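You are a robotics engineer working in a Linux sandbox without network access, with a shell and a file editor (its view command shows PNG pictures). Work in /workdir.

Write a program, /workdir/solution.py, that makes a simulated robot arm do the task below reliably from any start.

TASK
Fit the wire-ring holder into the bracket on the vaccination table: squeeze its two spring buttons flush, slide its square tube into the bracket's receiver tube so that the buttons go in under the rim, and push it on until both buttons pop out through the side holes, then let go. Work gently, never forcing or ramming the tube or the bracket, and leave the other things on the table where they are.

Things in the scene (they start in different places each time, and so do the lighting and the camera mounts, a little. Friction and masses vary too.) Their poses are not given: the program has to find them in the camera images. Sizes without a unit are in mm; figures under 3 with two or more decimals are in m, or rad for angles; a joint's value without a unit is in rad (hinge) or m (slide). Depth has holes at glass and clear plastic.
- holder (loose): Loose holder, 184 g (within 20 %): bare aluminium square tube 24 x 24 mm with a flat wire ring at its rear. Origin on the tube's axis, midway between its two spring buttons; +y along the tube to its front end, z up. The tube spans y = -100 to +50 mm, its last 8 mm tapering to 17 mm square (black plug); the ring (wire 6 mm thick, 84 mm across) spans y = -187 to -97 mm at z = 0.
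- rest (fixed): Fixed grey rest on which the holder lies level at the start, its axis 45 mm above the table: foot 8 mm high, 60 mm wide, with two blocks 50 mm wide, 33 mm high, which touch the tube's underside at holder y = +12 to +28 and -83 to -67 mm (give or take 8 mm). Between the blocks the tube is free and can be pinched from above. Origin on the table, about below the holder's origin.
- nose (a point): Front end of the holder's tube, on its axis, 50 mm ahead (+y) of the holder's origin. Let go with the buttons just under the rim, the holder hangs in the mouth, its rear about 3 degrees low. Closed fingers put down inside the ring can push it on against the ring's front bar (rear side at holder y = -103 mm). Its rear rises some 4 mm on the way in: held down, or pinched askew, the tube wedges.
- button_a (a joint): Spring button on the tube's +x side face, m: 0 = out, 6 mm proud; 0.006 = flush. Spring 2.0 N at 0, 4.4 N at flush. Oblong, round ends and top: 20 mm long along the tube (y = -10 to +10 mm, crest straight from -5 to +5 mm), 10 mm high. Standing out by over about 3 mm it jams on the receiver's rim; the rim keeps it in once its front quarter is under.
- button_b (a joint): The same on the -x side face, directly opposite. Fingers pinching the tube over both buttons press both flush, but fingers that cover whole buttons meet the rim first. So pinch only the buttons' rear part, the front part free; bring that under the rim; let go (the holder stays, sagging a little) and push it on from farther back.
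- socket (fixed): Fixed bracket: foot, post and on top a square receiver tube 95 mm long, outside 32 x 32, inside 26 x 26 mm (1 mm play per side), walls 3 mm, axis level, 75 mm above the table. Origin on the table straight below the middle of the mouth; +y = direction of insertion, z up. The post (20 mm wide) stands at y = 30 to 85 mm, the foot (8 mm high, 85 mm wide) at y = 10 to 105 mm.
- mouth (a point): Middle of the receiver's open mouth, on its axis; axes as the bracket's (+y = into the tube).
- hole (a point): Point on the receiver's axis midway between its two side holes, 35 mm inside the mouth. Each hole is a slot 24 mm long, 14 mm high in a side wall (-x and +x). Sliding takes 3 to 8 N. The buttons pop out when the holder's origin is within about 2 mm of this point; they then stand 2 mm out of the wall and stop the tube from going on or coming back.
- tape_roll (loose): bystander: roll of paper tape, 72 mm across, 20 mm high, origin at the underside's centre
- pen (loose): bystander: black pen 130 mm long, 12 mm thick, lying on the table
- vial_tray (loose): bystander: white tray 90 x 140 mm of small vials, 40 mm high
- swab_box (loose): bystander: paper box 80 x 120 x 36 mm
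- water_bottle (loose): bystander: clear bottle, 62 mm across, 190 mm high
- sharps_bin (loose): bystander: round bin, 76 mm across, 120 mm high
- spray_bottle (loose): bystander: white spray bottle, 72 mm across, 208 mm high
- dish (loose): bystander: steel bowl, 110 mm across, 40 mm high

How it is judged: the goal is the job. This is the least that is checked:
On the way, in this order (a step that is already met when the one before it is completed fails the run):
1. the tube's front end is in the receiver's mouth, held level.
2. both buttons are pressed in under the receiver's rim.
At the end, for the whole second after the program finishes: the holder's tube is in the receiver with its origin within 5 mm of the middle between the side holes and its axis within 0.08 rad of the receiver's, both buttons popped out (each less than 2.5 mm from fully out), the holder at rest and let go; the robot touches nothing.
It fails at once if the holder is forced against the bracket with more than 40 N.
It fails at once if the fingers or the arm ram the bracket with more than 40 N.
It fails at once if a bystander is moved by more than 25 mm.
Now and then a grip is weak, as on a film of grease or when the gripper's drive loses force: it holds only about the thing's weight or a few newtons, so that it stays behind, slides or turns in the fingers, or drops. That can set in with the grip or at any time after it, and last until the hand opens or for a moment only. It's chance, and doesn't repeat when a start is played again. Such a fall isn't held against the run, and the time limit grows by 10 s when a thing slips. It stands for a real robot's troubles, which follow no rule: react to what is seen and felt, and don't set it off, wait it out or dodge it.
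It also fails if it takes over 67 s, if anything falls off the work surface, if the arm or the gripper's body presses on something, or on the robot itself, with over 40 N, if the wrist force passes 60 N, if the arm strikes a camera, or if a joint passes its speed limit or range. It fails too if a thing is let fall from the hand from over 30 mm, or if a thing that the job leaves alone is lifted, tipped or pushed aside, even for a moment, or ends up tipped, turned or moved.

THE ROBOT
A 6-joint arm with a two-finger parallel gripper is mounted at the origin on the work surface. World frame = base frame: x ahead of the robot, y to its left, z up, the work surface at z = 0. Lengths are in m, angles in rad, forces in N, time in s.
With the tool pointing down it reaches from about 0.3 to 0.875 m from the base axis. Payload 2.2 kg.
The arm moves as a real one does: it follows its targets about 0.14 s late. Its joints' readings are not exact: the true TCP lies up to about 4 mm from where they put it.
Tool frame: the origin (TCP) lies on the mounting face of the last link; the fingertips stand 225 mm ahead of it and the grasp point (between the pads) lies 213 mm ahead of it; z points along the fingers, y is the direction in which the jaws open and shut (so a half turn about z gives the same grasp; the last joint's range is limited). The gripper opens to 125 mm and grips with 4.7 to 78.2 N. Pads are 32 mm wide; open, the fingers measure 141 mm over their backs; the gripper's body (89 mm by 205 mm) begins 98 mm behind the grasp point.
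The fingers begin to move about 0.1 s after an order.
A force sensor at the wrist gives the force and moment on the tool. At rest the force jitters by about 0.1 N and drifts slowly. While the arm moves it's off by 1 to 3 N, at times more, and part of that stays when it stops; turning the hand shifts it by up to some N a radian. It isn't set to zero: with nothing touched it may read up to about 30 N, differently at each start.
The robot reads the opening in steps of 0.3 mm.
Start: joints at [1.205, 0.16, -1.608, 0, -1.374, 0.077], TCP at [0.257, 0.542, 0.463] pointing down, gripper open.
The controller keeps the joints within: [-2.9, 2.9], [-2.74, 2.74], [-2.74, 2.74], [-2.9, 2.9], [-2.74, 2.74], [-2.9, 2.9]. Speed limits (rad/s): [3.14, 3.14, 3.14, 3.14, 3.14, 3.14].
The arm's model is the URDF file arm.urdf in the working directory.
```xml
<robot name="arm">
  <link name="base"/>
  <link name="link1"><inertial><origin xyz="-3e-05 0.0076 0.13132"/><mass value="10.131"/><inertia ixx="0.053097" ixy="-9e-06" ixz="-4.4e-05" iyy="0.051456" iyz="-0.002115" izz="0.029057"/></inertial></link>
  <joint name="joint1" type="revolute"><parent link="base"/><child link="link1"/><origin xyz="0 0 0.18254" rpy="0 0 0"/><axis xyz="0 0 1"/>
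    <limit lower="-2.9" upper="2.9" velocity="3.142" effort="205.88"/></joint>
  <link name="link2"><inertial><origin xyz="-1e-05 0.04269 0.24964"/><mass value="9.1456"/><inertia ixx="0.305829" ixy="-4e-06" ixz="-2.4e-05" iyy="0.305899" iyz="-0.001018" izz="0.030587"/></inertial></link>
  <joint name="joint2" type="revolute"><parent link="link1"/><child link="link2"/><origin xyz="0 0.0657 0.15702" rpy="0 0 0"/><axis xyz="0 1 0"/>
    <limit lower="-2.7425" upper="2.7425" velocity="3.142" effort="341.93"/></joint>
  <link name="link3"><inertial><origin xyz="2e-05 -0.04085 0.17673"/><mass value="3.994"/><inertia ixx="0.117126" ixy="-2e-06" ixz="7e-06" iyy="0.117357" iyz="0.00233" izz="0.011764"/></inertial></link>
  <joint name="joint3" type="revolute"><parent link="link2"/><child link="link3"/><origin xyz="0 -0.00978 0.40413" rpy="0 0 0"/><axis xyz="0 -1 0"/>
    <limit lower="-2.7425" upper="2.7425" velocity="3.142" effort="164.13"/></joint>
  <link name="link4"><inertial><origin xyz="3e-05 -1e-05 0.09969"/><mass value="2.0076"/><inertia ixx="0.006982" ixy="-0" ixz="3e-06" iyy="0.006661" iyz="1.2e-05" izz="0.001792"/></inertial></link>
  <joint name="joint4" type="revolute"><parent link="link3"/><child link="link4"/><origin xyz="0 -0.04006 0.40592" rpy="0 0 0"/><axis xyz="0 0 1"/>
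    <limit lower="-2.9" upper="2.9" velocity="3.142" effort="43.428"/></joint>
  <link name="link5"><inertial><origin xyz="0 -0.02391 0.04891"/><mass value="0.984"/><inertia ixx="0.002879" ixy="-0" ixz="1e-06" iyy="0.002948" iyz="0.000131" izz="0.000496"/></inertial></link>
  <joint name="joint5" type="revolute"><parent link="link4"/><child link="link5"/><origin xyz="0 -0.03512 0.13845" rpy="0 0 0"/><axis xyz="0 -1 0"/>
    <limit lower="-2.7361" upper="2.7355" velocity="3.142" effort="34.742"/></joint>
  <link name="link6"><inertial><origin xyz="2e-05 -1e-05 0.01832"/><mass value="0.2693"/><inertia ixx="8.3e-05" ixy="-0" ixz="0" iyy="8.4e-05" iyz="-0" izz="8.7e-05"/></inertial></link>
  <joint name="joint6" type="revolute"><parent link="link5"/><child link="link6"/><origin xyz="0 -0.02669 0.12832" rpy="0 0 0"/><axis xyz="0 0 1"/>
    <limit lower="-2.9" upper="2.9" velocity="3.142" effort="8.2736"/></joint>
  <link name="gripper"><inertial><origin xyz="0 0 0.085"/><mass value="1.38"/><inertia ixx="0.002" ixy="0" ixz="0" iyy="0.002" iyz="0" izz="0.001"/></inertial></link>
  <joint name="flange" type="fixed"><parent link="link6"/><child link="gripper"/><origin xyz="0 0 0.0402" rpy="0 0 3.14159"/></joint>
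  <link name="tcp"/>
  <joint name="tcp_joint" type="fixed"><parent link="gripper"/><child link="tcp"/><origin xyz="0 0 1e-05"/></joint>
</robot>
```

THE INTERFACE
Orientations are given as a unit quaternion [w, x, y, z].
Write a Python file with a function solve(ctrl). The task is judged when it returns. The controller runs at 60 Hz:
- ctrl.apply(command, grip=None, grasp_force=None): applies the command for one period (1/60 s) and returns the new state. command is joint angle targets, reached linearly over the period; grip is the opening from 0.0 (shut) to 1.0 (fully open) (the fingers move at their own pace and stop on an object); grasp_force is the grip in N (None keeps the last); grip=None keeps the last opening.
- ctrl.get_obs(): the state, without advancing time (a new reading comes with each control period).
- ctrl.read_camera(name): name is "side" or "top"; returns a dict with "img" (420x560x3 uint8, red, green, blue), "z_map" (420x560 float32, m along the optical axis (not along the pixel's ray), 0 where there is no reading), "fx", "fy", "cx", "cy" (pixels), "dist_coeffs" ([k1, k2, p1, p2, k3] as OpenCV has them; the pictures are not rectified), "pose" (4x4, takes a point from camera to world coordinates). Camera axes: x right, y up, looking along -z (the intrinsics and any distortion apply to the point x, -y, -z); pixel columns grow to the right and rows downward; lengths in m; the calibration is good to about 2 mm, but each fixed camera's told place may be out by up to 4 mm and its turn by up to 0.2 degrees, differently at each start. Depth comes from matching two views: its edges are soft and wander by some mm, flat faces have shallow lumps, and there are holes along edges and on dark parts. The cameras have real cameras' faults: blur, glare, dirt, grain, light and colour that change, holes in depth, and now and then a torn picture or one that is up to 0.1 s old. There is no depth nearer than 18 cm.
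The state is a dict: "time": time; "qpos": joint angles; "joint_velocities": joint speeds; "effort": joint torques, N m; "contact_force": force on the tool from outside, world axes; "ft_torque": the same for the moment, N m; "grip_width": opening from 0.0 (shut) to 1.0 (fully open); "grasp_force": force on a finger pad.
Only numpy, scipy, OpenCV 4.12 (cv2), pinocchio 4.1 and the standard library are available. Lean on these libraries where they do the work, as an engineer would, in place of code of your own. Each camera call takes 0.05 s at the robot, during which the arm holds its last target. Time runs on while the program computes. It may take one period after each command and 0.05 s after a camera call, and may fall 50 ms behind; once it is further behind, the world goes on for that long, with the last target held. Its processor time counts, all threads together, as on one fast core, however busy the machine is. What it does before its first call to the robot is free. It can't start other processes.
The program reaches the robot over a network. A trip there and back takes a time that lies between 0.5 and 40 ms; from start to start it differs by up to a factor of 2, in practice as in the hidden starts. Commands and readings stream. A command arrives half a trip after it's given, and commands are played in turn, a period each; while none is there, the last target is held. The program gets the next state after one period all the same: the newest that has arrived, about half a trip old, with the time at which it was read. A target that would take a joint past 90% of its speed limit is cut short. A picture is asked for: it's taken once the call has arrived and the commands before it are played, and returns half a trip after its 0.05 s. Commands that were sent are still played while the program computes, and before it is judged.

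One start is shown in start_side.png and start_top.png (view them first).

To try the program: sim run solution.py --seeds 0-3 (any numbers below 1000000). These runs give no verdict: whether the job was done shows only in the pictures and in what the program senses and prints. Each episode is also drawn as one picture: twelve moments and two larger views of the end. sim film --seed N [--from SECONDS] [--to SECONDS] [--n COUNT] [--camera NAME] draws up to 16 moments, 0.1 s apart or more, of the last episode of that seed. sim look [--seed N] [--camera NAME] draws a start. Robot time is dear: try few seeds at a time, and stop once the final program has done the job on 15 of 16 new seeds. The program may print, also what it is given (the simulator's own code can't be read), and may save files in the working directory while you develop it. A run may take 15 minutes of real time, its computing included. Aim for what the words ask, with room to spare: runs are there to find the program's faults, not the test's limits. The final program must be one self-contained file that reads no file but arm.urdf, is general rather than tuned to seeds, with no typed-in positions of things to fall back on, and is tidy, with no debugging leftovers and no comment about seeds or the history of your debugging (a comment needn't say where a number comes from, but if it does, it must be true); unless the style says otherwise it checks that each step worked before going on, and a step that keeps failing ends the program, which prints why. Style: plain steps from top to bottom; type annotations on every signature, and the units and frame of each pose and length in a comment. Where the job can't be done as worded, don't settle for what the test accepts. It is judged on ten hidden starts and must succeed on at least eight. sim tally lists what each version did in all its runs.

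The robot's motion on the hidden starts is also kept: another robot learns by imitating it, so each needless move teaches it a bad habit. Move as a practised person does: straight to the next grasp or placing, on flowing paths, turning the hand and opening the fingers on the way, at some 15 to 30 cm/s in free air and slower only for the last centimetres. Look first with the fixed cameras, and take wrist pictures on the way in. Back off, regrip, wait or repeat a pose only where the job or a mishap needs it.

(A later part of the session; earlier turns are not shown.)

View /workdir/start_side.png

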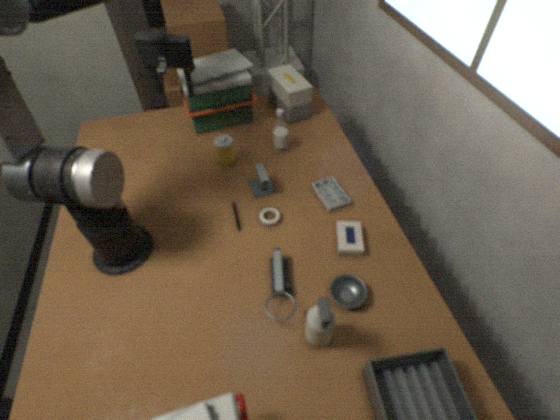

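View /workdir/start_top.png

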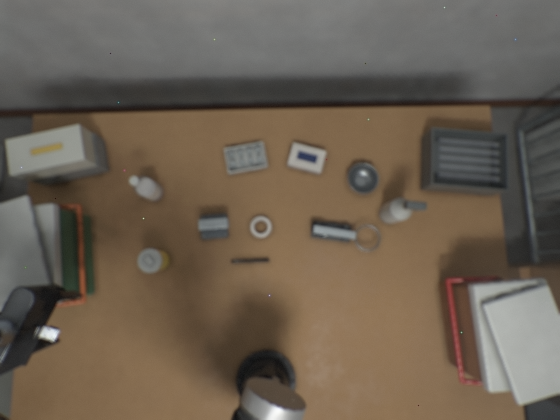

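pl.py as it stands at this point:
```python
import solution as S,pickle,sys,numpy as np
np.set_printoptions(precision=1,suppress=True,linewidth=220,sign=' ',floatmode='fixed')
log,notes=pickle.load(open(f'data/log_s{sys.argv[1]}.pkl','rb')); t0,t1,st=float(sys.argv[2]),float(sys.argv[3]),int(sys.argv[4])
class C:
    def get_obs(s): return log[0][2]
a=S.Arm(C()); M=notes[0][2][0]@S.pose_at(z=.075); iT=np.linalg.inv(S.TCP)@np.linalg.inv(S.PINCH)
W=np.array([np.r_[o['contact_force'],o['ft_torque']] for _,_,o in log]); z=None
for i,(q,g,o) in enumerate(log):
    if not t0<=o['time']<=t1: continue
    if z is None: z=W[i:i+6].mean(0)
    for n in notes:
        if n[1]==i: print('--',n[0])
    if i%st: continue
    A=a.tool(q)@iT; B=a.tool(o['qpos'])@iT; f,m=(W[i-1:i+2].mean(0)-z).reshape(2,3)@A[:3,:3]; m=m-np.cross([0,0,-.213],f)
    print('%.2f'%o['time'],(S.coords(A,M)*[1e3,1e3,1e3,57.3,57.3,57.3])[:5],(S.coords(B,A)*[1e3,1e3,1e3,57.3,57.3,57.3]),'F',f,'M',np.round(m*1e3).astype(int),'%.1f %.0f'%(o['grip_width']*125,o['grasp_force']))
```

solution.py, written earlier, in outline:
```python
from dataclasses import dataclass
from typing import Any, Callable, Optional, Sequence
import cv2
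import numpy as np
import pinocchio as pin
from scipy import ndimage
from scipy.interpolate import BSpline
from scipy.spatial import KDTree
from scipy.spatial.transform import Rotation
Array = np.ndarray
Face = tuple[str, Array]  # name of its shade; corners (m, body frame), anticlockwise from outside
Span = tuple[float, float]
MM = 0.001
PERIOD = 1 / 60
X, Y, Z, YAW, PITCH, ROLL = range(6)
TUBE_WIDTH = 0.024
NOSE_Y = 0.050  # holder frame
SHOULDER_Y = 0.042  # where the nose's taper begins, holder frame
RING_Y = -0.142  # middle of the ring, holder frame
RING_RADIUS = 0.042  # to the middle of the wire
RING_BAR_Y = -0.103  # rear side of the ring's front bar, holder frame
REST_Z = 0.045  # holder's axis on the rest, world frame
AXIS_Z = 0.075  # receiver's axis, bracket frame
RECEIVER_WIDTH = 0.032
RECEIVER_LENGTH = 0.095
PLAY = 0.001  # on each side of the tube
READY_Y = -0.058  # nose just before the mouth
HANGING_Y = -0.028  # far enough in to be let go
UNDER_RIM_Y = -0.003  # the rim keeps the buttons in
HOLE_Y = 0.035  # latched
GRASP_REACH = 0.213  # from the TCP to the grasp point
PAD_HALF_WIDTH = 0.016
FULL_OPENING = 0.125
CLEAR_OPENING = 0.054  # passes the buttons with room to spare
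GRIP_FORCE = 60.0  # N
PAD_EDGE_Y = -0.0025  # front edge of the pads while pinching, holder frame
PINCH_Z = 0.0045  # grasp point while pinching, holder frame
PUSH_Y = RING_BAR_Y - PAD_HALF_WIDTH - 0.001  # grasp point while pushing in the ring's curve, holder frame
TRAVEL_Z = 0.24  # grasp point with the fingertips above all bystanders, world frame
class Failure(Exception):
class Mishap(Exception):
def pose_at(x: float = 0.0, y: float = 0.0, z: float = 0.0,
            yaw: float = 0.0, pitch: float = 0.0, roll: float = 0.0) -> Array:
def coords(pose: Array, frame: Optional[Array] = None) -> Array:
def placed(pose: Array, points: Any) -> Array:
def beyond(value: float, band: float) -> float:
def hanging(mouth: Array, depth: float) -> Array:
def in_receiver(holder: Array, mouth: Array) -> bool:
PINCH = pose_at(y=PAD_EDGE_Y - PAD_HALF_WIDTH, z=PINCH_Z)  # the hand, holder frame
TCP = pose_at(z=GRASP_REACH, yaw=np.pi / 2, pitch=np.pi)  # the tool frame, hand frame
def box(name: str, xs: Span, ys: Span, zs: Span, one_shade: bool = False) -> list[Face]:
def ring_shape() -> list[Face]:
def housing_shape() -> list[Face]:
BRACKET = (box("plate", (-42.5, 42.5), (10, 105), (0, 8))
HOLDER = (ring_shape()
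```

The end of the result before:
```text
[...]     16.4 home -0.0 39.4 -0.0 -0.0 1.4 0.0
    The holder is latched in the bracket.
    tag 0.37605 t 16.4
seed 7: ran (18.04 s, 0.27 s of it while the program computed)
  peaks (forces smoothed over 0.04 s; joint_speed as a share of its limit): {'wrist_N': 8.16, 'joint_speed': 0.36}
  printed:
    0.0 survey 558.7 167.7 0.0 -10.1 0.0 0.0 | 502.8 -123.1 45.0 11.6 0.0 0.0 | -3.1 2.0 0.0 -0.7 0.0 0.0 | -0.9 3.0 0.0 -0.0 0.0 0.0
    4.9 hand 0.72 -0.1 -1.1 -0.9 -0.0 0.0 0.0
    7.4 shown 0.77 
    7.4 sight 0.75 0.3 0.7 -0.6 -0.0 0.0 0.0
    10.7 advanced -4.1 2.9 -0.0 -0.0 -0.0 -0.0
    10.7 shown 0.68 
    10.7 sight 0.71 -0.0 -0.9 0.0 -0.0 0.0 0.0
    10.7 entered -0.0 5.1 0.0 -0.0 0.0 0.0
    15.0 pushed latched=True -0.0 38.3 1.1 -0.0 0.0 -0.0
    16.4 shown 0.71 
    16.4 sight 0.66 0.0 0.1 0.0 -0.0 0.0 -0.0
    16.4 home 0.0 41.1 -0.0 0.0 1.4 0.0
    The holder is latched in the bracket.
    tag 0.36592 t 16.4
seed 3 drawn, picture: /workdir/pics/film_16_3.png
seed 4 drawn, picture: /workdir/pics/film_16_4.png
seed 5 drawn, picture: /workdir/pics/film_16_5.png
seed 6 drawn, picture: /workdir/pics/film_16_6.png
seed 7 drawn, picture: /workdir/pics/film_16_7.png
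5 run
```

```bash
cd /workdir; cat > an.py <<'E'
from solution import *
import solution as S,pickle,sys
np.set_printoptions(precision=1,suppress=True,linewidth=220,sign=' ',floatmode='fixed')
S.note=lambda *a:None
U=np.array([1e3,1e3,1e3,57.3,57.3,57.3])
for s in sys.argv[1:]:
    log,notes=pickle.load(open(f'data/log_s{s}.pkl','rb'))
    class C:
        def get_obs(s): return log[0][2]
    a=Arm(C()); cams={}
    def look(k):
        P=pickle.load(open(f'data/pic_s{s}_{k}.pkl','rb')); V=[]
        for n in('top','side'):
            sh=[p for m,_,p in P if m==n]; V.append(View(cams.setdefault(n,Camera(sh[0])),sh))
        return V,a.tool(log[min(P[0][1]+1,len(log)-1)][2]['qpos'])@np.linalg.inv(TCP)
    V,_=look(0); B0,H0=notes[0][2][:2]; print('seed',s,'table',[c.table[:2]*1e3 for c in cams.values()],[ '%.1f'%((c.table[2]+c.place[2])*1e3) for c in cams.values()])
    B=[];H=[]
    for v in V:
        b=Body(BRACKET,B0,(X,Y,YAW)); match([v],[b],10); B.append(b.pose@pose_at(z=.075))
        b=Body(HOLDER,H0,(X,Y,YAW)); match([v],[Body(REST,H0,(Y,)),b],10); H.append(b.pose)
    ke=5 if s=='3' else 3
    _,E=look(ke); T=E@np.linalg.inv(PINCH)@pose_at(y=-.0025)
    print('  mouth seen - mouth felt',[(coords(b,T)*U)[[0,1,3]] for b in B])
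    for k in sorted({1,2,ke-1,ke}):
        V,E=look(k); out=[]
        for v in V:
            h=Body(HOUSING,E,(X,Y)); match([v],[h],10); out.append((coords(h.pose,E)*U)[:2])
        h=Body(HOUSING,E,(X,Y,YAW)); match([v],[h],10); out.append((coords(h.pose,E)*U)[3:4])
        o2=[]; G=E@np.linalg.inv(PINCH)
        for v,hh in zip(V,H):
            h=Body(HOLDER,G,(X,Y)); match([v],[h],10); o2.append((coords(h.pose,G)*U)[:2])
        print('  look',k,'housing',*out,'holder',*o2, *([(coords(hh,G)*U)[:2] for hh in H] if k==1 else []))
E
OMP_NUM_THREADS=1 python3 an.py 0 1 2 3 4 5 6 7; python3 pl.py 7 7.9 11 8;python3 pl.py 3 5 7.5 4
```

```text
seed 0 table [array([-1.6, -0.7]), array([-2.1,  1.0])] ['3.7', '-2.9']
  mouth seen - mouth felt [array([ 1.8,  1.0, -0.4]), array([ 2.9, -2.9,  0.4])]
  look 1 housing [ 1.6  1.6] [-0.8 -4.7] [-0.5] holder [-0.1 -0.0] [-2.6 -1.1] [-0.0  0.0] [-3.5 -0.8]
  look 2 housing [ 2.9  1.1] [ 1.1 -5.2] [-0.7] holder [ 1.9  2.5] [ 1.3 -0.5]
  look 3 housing [ 3.4  2.3] [ 1.0 -5.4] [-0.3] holder [ 1.4  2.9] [ 1.0 -0.3]
seed 1 table [array([ 0.5,  2.9]), array([-1.4,  0.4])] ['0.0', '-1.2']
  mouth seen - mouth felt [array([ 1.7,  3.5, -0.4]), array([ 2.0, -3.8,  0.4])]
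  look 1 housing [-0.0  5.4] [ 1.0 -4.0] [-0.5] holder [-0.1  0.8] [ 0.9 -5.5] [-0.0  0.5] [ 0.5 -6.1]
  look 2 housing [ 0.2  4.0] [-0.8 -2.3] [-0.6] holder [ 1.4  4.3] [ 0.6 -1.5]
  look 3 housing [ 1.2  4.8] [-1.2 -3.2] [-0.8] holder [ 1.9  5.6] [ 0.7 -1.2]
seed 2 table [array([ 0.5,  1.0]), array([ 3.5,  0.4])] ['-2.8', '-0.7']
  mouth seen - mouth felt [array([ 3.9,  2.5,  0.3]), array([ 5.4,  3.4, -0.4])]
  look 1 housing [ 3.2  3.2] [ 5.1  3.8] [-0.7] holder [ 0.2  0.3] [ 2.3  3.4] [-0.0  0.5] [ 2.1  4.0]
  look 2 housing [ 3.0  3.4] [ 5.1  3.5] [-0.5] holder [ 2.8  1.8] [ 5.8  6.1]
  look 3 housing [ 3.8  4.7] [ 4.7  4.3] [-0.5] holder [ 3.1  3.7] [ 5.1  8.6]
seed 3 table [array([-0.7, -2.7]), array([ 1.4, -2.3])] ['1.5', '-4.0']
  mouth seen - mouth felt [array([ 3.1, -2.1, -0.2]), array([ 4.4, -3.1, -0.1])]
  look 1 housing [ 3.3 -0.8] [ 2.8 -0.1] [-0.5] holder [ 0.8 -0.8] [ 2.1  4.6] [-0.2 -0.1] [ 3.2  4.3]
  look 2 housing [ 2.5 -0.3] [ 2.5 -2.1] [-0.5] holder [ 1.6  4.8] [ 4.6  7.2]
  look 4 housing [ 2.0 -0.3] [ 2.5 -2.0] [-0.6] holder [ 2.0 -0.1] [ 4.2  1.4]
  look 5 housing [ 1.8  0.7] [ 3.0 -1.8] [-0.3] holder [ 1.6 -1.9] [ 4.8  0.4]
seed 4 table [array([-0.6,  0.6]), array([-1.2,  0.5])] ['-7.9', '-3.0']
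  mouth seen - mouth felt [array([ 2.2, -1.3,  0.7]), array([ 0.7, -2.0, -1.4])]
  look 1 housing [-0.0  1.9] [ 0.6 -3.8] [-0.7] holder [-0.1 -0.0] [ 1.3 -3.5] [-0.2  0.0] [ 0.9 -3.4]
  look 2 housing [ 0.8  0.4] [-0.0 -5.0] [-0.0] holder [-0.3 -0.7] [ 1.8 -3.0]
  look 3 housing [ 1.4  0.5] [ 0.1 -4.2] [-1.5] holder [ 0.6  0.0] [ 1.0 -2.6]
seed 5 table [array([-0.2, -0.2]), array([ 1.8,  1.5])] ['-0.6', '1.6']
  mouth seen - mouth felt [array([ 2.9, -0.5, -0.7]), array([ 2.8,  2.2,  1.0])]
  look 1 housing [ 1.8  1.1] [ 0.6  1.0] [-0.8] holder [ 0.2 -0.5] [ 0.7  0.7] [-0.1  0.1] [ 0.6  1.3]
  look 2 housing [ 2.1  1.3] [-0.0  3.2] [ 0.1] holder [ 2.9  0.9] [ 1.8  4.1]
  look 3 housing [ 2.3  0.6] [-0.9  4.1] [ 0.7] holder [ 2.2  0.0] [ 1.8  3.5]
seed 6 table [array([ 2.3, -2.2]), array([ 2.3, -0.9])] ['-2.1', '0.7']
  mouth seen - mouth felt [array([ 1.8, -0.6, -0.2]), array([ 2.3,  3.0,  0.3])]
  look 1 housing [ 0.5  1.4] [ 1.5  3.1] [ 0.8] holder [-0.2  0.3] [ 0.3  4.9] [-0.1  0.0] [-0.2  5.0]
  look 2 housing [ 1.3  0.4] [ 1.6  4.6] [-0.4] holder [ 3.0  0.2] [ 3.0  5.9]
  look 3 housing [ 1.6  3.9] [ 1.4  3.9] [-0.4] holder [ 2.2  1.7] [ 3.5  6.4]
seed 7 table [array([ 2.8, -0.7]), array([ 0.9, -0.0])] ['-1.7', '-1.6']
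  mouth seen - mouth felt [array([ 4.1, -2.1,  0.1]), array([ 0.8,  0.0, -0.5])]
  look 1 housing [-0.8 -0.6] [-1.5  1.0] [-0.4] holder [ 0.3  0.6] [-1.1  2.7] [ 0.1  0.1] [-1.0  3.0]
  look 2 housing [-0.4  0.1] [-1.5  0.8] [ 0.1] holder [ 0.0 -0.2] [-1.0  2.1]
  look 3 housing [ 0.2 -0.1] [-2.1  1.1] [-0.4] holder [-0.4  0.2] [-1.7  3.5]
7.94 [ -0.3 -56.3  -0.0  -0.0   0.0] [-0.0 -0.7  0.0 -0.0  0.0  0.0] F [ 0.0  0.1 -0.0] M [-11   3   0] 23.9 60
8.07 [ -0.3 -53.8  -0.0  -0.0   0.0] [ 0.0 -2.5 -0.0 -0.0 -0.0  0.0] F [-0.0 -0.2 -0.1] M [ 13 -11   3] 23.9 60
8.21 [ -0.3 -51.1  -0.0  -0.0   0.0] [ 0.1 -2.7  0.0 -0.0  0.0 -0.0] F [ 0.0 -0.1 -0.4] M [ 16 -14   3] 23.9 60
8.34 [ -0.3 -48.5  -0.0  -0.0   0.0] [-0.0 -2.8 -0.0  0.0  0.0  0.0] F [ 0.2 -0.3 -0.6] M [56 42 -2] 23.9 60
8.47 [ -0.3 -45.8  -0.0  -0.0   0.0] [-0.0 -2.8 -0.0  0.0  0.0  0.0] F [ 0.0 -0.0 -0.3] M [ 3 -6  5] 23.9 60
8.61 [ -0.3 -43.1  -0.0  -0.0   0.0] [-0.3 -3.0 -0.1  0.0 -0.0  0.0] F [-0.4 -0.7  0.1] M [  1  30  34] 23.9 60
8.74 [ -0.3 -40.5  -0.0  -0.0   0.0] [-1.1 -3.6 -0.4  0.0 -0.1  0.1] F [-1.4 -1.9 -0.2] M [-16  90  82] 23.9 60
8.88 [ -0.5 -37.5  -0.0   0.0   0.0] [-1.6 -4.5 -0.7  0.1 -0.2  0.2] F [-2.8 -3.4 -0.1] M [-97 167 159] 23.9 60
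9.01 [ -0.8 -33.9   0.0  -0.0  -0.0] [-1.9 -6.1 -0.9  0.1 -0.2  0.3] F [-3.9 -4.2  0.0] M [-86 232 230] 23.9 60
9.14 [ -1.3 -29.1   0.0  -0.0  -0.0] [-1.5 -5.9 -0.7  0.1 -0.1  0.3] F [-4.2 -2.0 -0.4] M [-22 249 252] 23.9 60
9.28 [ -1.8 -24.0   0.0  -0.0  -0.0] [-1.0 -6.1 -0.4  0.1 -0.1  0.2] F [-4.5 -2.0 -0.9] M [-32 165 231] 23.9 60
9.41 [ -2.3 -19.1   0.0  -0.0  -0.0] [-0.5 -5.7 -0.2  0.0 -0.1  0.1] F [-4.9 -1.8 -0.4] M [-80 123 201] 23.9 60
9.54 [ -2.9 -14.3   0.0  -0.0  -0.0] [ 0.1 -5.4 -0.1  0.0 -0.0  0.1] F [-4.5 -1.6 -0.2] M [-127  168  166] 23.9 60
9.68 [-3.4 -9.2  0.0 -0.0 -0.0] [ 0.7 -5.4  0.1 -0.0 -0.0 -0.0] F [-3.9 -1.6 -0.1] M [-91 151 129] 23.9 60
9.81 [-3.8 -4.7  0.0 -0.0 -0.0] [ 1.2 -4.5  0.2 -0.0  0.0 -0.1] F [-3.3 -1.5 -0.4] M [-26 153  94] 23.9 60
9.94 [-4.1 -1.6  0.0 -0.0 -0.0] [ 1.5 -2.9  0.3 -0.0  0.1 -0.2] F [-2.1 -1.4 -0.3] M [-18 173  50] 23.9 60
10.07 [-4.3  0.4  0.0 -0.0 -0.0] [ 1.7 -1.6  0.3 -0.0  0.1 -0.2] F [-1.8 -0.9 -0.9] M [-90  82  33] 23.9 60
10.21 [-4.4  2.0 -0.0 -0.0 -0.0] [ 1.6 -1.1  0.3 -0.0  0.1 -0.2] F [-0.9 -0.7 -1.6] M [-101   -9    9] 23.9 60
10.34 [-4.4  3.6 -0.0 -0.0 -0.0] [ 1.4 -1.3  0.3 -0.0  0.1 -0.2] F [ 0.0 -0.6 -1.7] M [-78 -25  -9] 23.9 60
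10.47 [-4.4  5.2 -0.0 -0.0 -0.0] [ 1.0 -1.4  0.4 -0.0  0.1 -0.1] F [ 0.1 -0.3 -1.0] M [-43   7  -9] 23.9 60
10.61 [-4.4  6.8 -0.0 -0.0 -0.0] [ 0.8 -2.2  0.3 -0.0 -0.0 -0.1] F [ 1.0 -3.1  0.2] M [-124  -45  -70] 23.9 61
10.74 [-4.4  3.9 -0.0 -0.0 -0.0] [ 0.8  0.7  0.3 -0.1 -0.2 -0.0] F [ 1.7 -5.7  0.9] M [-237 -109 -129] 23.9 63
-- hand 0.59
5.03 [ -35.2 -283.9  -30.0  -16.2    0.0] [ 0.1  0.0  0.0  0.0  0.0 -0.0] F [-0.0  0.0 -0.0] M [-8 -4  0] 53.9 0
5.10 [ -35.7 -283.8  -30.0  -16.2    0.0] [ 0.6  0.0  0.0  0.0  0.0 -0.0] F [ 0.1 -0.0  0.1] M [ 10  13   3] 53.9 0
5.17 [ -35.9 -283.7  -30.0  -16.2    0.0] [ 0.7  0.0 -0.1  0.0 -0.0  0.0] F [ 0.2 -0.0  0.1] M [ 0 33 -2] 53.9 0
5.23 [ -35.9 -283.7  -30.0  -16.2    0.0] [ 0.0  0.1 -0.5  0.0  0.0  0.1] F [ 0.1 -0.2 -0.1] M [ 36  29   2] 53.9 0
5.30 [ -35.9 -283.7  -30.0  -16.2    0.0] [-0.6  0.1 -0.9  0.0  0.0  0.1] F [ 0.0  0.1 -0.5] M [-15  14   5] 49.6 0
5.37 [ -35.9 -283.7  -30.0  -16.2    0.0] [-0.7  0.1 -0.7  0.0  0.0  0.1] F [-0.5 -0.1  0.1] M [-52  80  -7] 35.0 1
5.43 [ -35.9 -283.7  -30.0  -16.2    0.0] [-0.3  0.0 -0.6 -0.0  0.0  0.1] F [ 0.6 -0.4 -1.1] M [ 56 139  -6] 23.9 62
5.50 [ -35.9 -283.7  -30.0  -16.2    0.0] [-0.3  0.2 -0.6  0.0  0.0  0.0] F [ 0.3  0.1 -1.6] M [-34  35  12] 23.9 63
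5.57 [ -35.9 -283.7  -29.8  -16.2    0.0] [-0.3  0.2 -0.8  0.0  0.0  0.0] F [ 0.5 -0.2 -2.2] M [23 97 -2] 23.9 63
5.63 [ -35.9 -283.7  -28.6  -16.2    0.0] [-0.3  0.3 -1.8 -0.0  0.0  0.0] F [ 0.3 -0.6 -1.4] M [ 126   79   11] 23.9 47
5.70 [ -35.9 -283.7  -25.6  -16.2    0.0] [-0.1  0.3 -4.5  0.0  0.0 -0.0] F [ 0.4  0.4 -2.1] M [-29  65   1] 23.9 42
5.77 [ -35.9 -283.6  -20.1  -16.2    0.0] [-0.3  0.1 -9.2  0.0  0.0 -0.0] F [ 0.8 -0.1 -2.7] M [ 23 131  -7] 23.9 42
5.83 [ -35.9 -283.1  -11.7  -16.2    0.0] [ -1.5  -0.2 -15.1   0.0   0.0   0.1] F [ 0.5 -0.0 -3.2] M [30 85 -1] 23.9 42
5.90 [ -35.9 -281.0   -1.2  -16.2    0.0] [ -2.1  -2.2 -20.8  -0.1   0.0   0.3] F [-1.2  0.2 -4.0] M [ -60 -194    8] 23.9 42
5.97 [ -34.7 -271.1    5.0  -15.8    0.0] [ -0.1 -11.6 -18.5  -0.4   0.0   0.2] F [ 0.1 -0.5 -3.1] M [ 22  26   5] 23.9 42
6.03 [ -32.1 -258.2    5.8  -15.2   -0.0] [  2.1 -22.1  -8.9  -1.0  -0.0  -0.0] F [-0.3 -3.2 -0.9] M [371 -34  -3] 23.9 42
6.10 [ -29.3 -245.3    5.7  -14.3    0.0] [  4.1 -26.9  -1.0  -1.6  -0.0  -0.4] F [ 0.9 -2.0 -0.3] M [262 157  -3] 23.9 42
6.17 [ -26.5 -232.3    5.3  -13.2    0.0] [  4.5 -28.1   2.6  -2.0  -0.0  -0.5] F [ 1.0 -1.4 -0.8] M [ 240  144    2] 23.9 42
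6.23 [ -23.7 -219.4    4.8  -11.8    0.0] [  3.1 -28.2   3.3  -2.5   0.0  -0.4] F [-0.7 -0.1 -1.6] M [  32 -120    3] 23.9 42
6.30 [ -20.9 -206.5    4.3  -10.4    0.0] [  1.5 -28.0   3.2  -2.8   0.0  -0.3] F [-0.5  0.2 -2.2] M [-48 -66  -8] 23.9 42
6.37 [ -18.3 -193.5    3.8   -8.8    0.0] [  0.5 -27.8   3.2  -3.1   0.0  -0.2] F [ 0.1  0.7 -2.5] M [-145   18   -2] 23.9 42
6.43 [ -15.8 -180.6    3.3   -7.2    0.0] [ -0.4 -27.7   3.3  -3.2   0.0  -0.2] F [ 0.7 -0.2 -2.5] M [  38  139    3] 23.9 42
6.50 [ -13.4 -167.6    2.7   -5.6    0.0] [ -1.4 -27.6   3.3  -3.3   0.0  -0.1] F [-0.3 -0.4 -1.9] M [ 88 -46   2] 23.9 42
6.57 [ -11.1 -154.6    2.2   -4.2    0.0] [ -1.8 -27.5   3.2  -3.2   0.0  -0.1] F [-0.0  0.2 -2.1] M [-37 -14   1] 23.9 42
6.63 [  -9.0 -141.6    1.8   -2.9    0.0] [ -2.0 -27.4   3.5  -3.0   0.0  -0.1] F [ 0.5  0.7 -2.1] M [-143  130   -4] 23.9 42
6.70 [  -7.0 -128.6    1.3   -1.8    0.0] [ -1.9 -27.4   3.8  -2.6   0.0  -0.2] F [ 0.1  0.6 -2.2] M [-120   15    3] 23.9 42
6.77 [  -5.2 -115.5    0.9   -0.9    0.0] [ -2.1 -27.4   3.8  -2.2   0.0  -0.2] F [ 1.3  0.6 -1.8] M [-121  243    3] 23.9 42
6.83 [  -3.7 -102.4    0.6   -0.3    0.0] [ -2.7 -27.3   3.2  -1.7   0.0  -0.1] F [-0.1 -0.1 -2.6] M [ 33 -10  -3] 23.9 42
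6.90 [ -2.4 -89.9   0.3  -0.0   0.0] [ -2.9 -26.8   2.6  -1.1   0.0  -0.1] F [ 0.6 -0.3 -2.6] M [  68  113    2] 23.9 42
6.97 [ -1.5 -78.6   0.1   0.0   0.0] [ -2.9 -25.0   2.0  -0.5   0.0  -0.0] F [ 0.3  0.6 -2.6] M [-100   75    4] 23.9 42
7.03 [ -1.0 -69.6   0.0   0.0   0.0] [ -2.2 -21.6   1.8  -0.1   0.0  -0.0] F [ 0.8 -0.1 -2.1] M [  75  156    2] 23.9 42
7.10 [ -0.8 -63.3   0.0   0.0   0.0] [ -1.3 -16.5   1.7   0.1   0.0  -0.0] F [ 1.1  0.9 -2.4] M [-86 202   1] 23.9 42
7.17 [ -0.8 -59.7   0.0   0.0   0.0] [ -0.8 -10.8   1.6   0.1   0.0  -0.0] F [ 0.3  1.0 -2.6] M [-80  62  -5] 23.9 42
7.23 [ -0.8 -58.2   0.0   0.0   0.0] [-0.3 -5.8  1.3  0.2  0.0 -0.1] F [ 0.6  0.8 -2.3] M [-36 105  -2] 23.9 42
7.30 [ -0.8 -57.8   0.0   0.0   0.0] [-0.3 -2.4  0.9  0.1  0.0 -0.0] F [ 0.0  0.6 -2.3] M [-13  17   3] 23.9 42
7.37 [ -0.8 -57.8   0.0   0.0   0.0] [-0.3 -0.8  0.5  0.1  0.0 -0.0] F [-0.1  0.3 -2.2] M [-5 -9  2] 23.9 42
```

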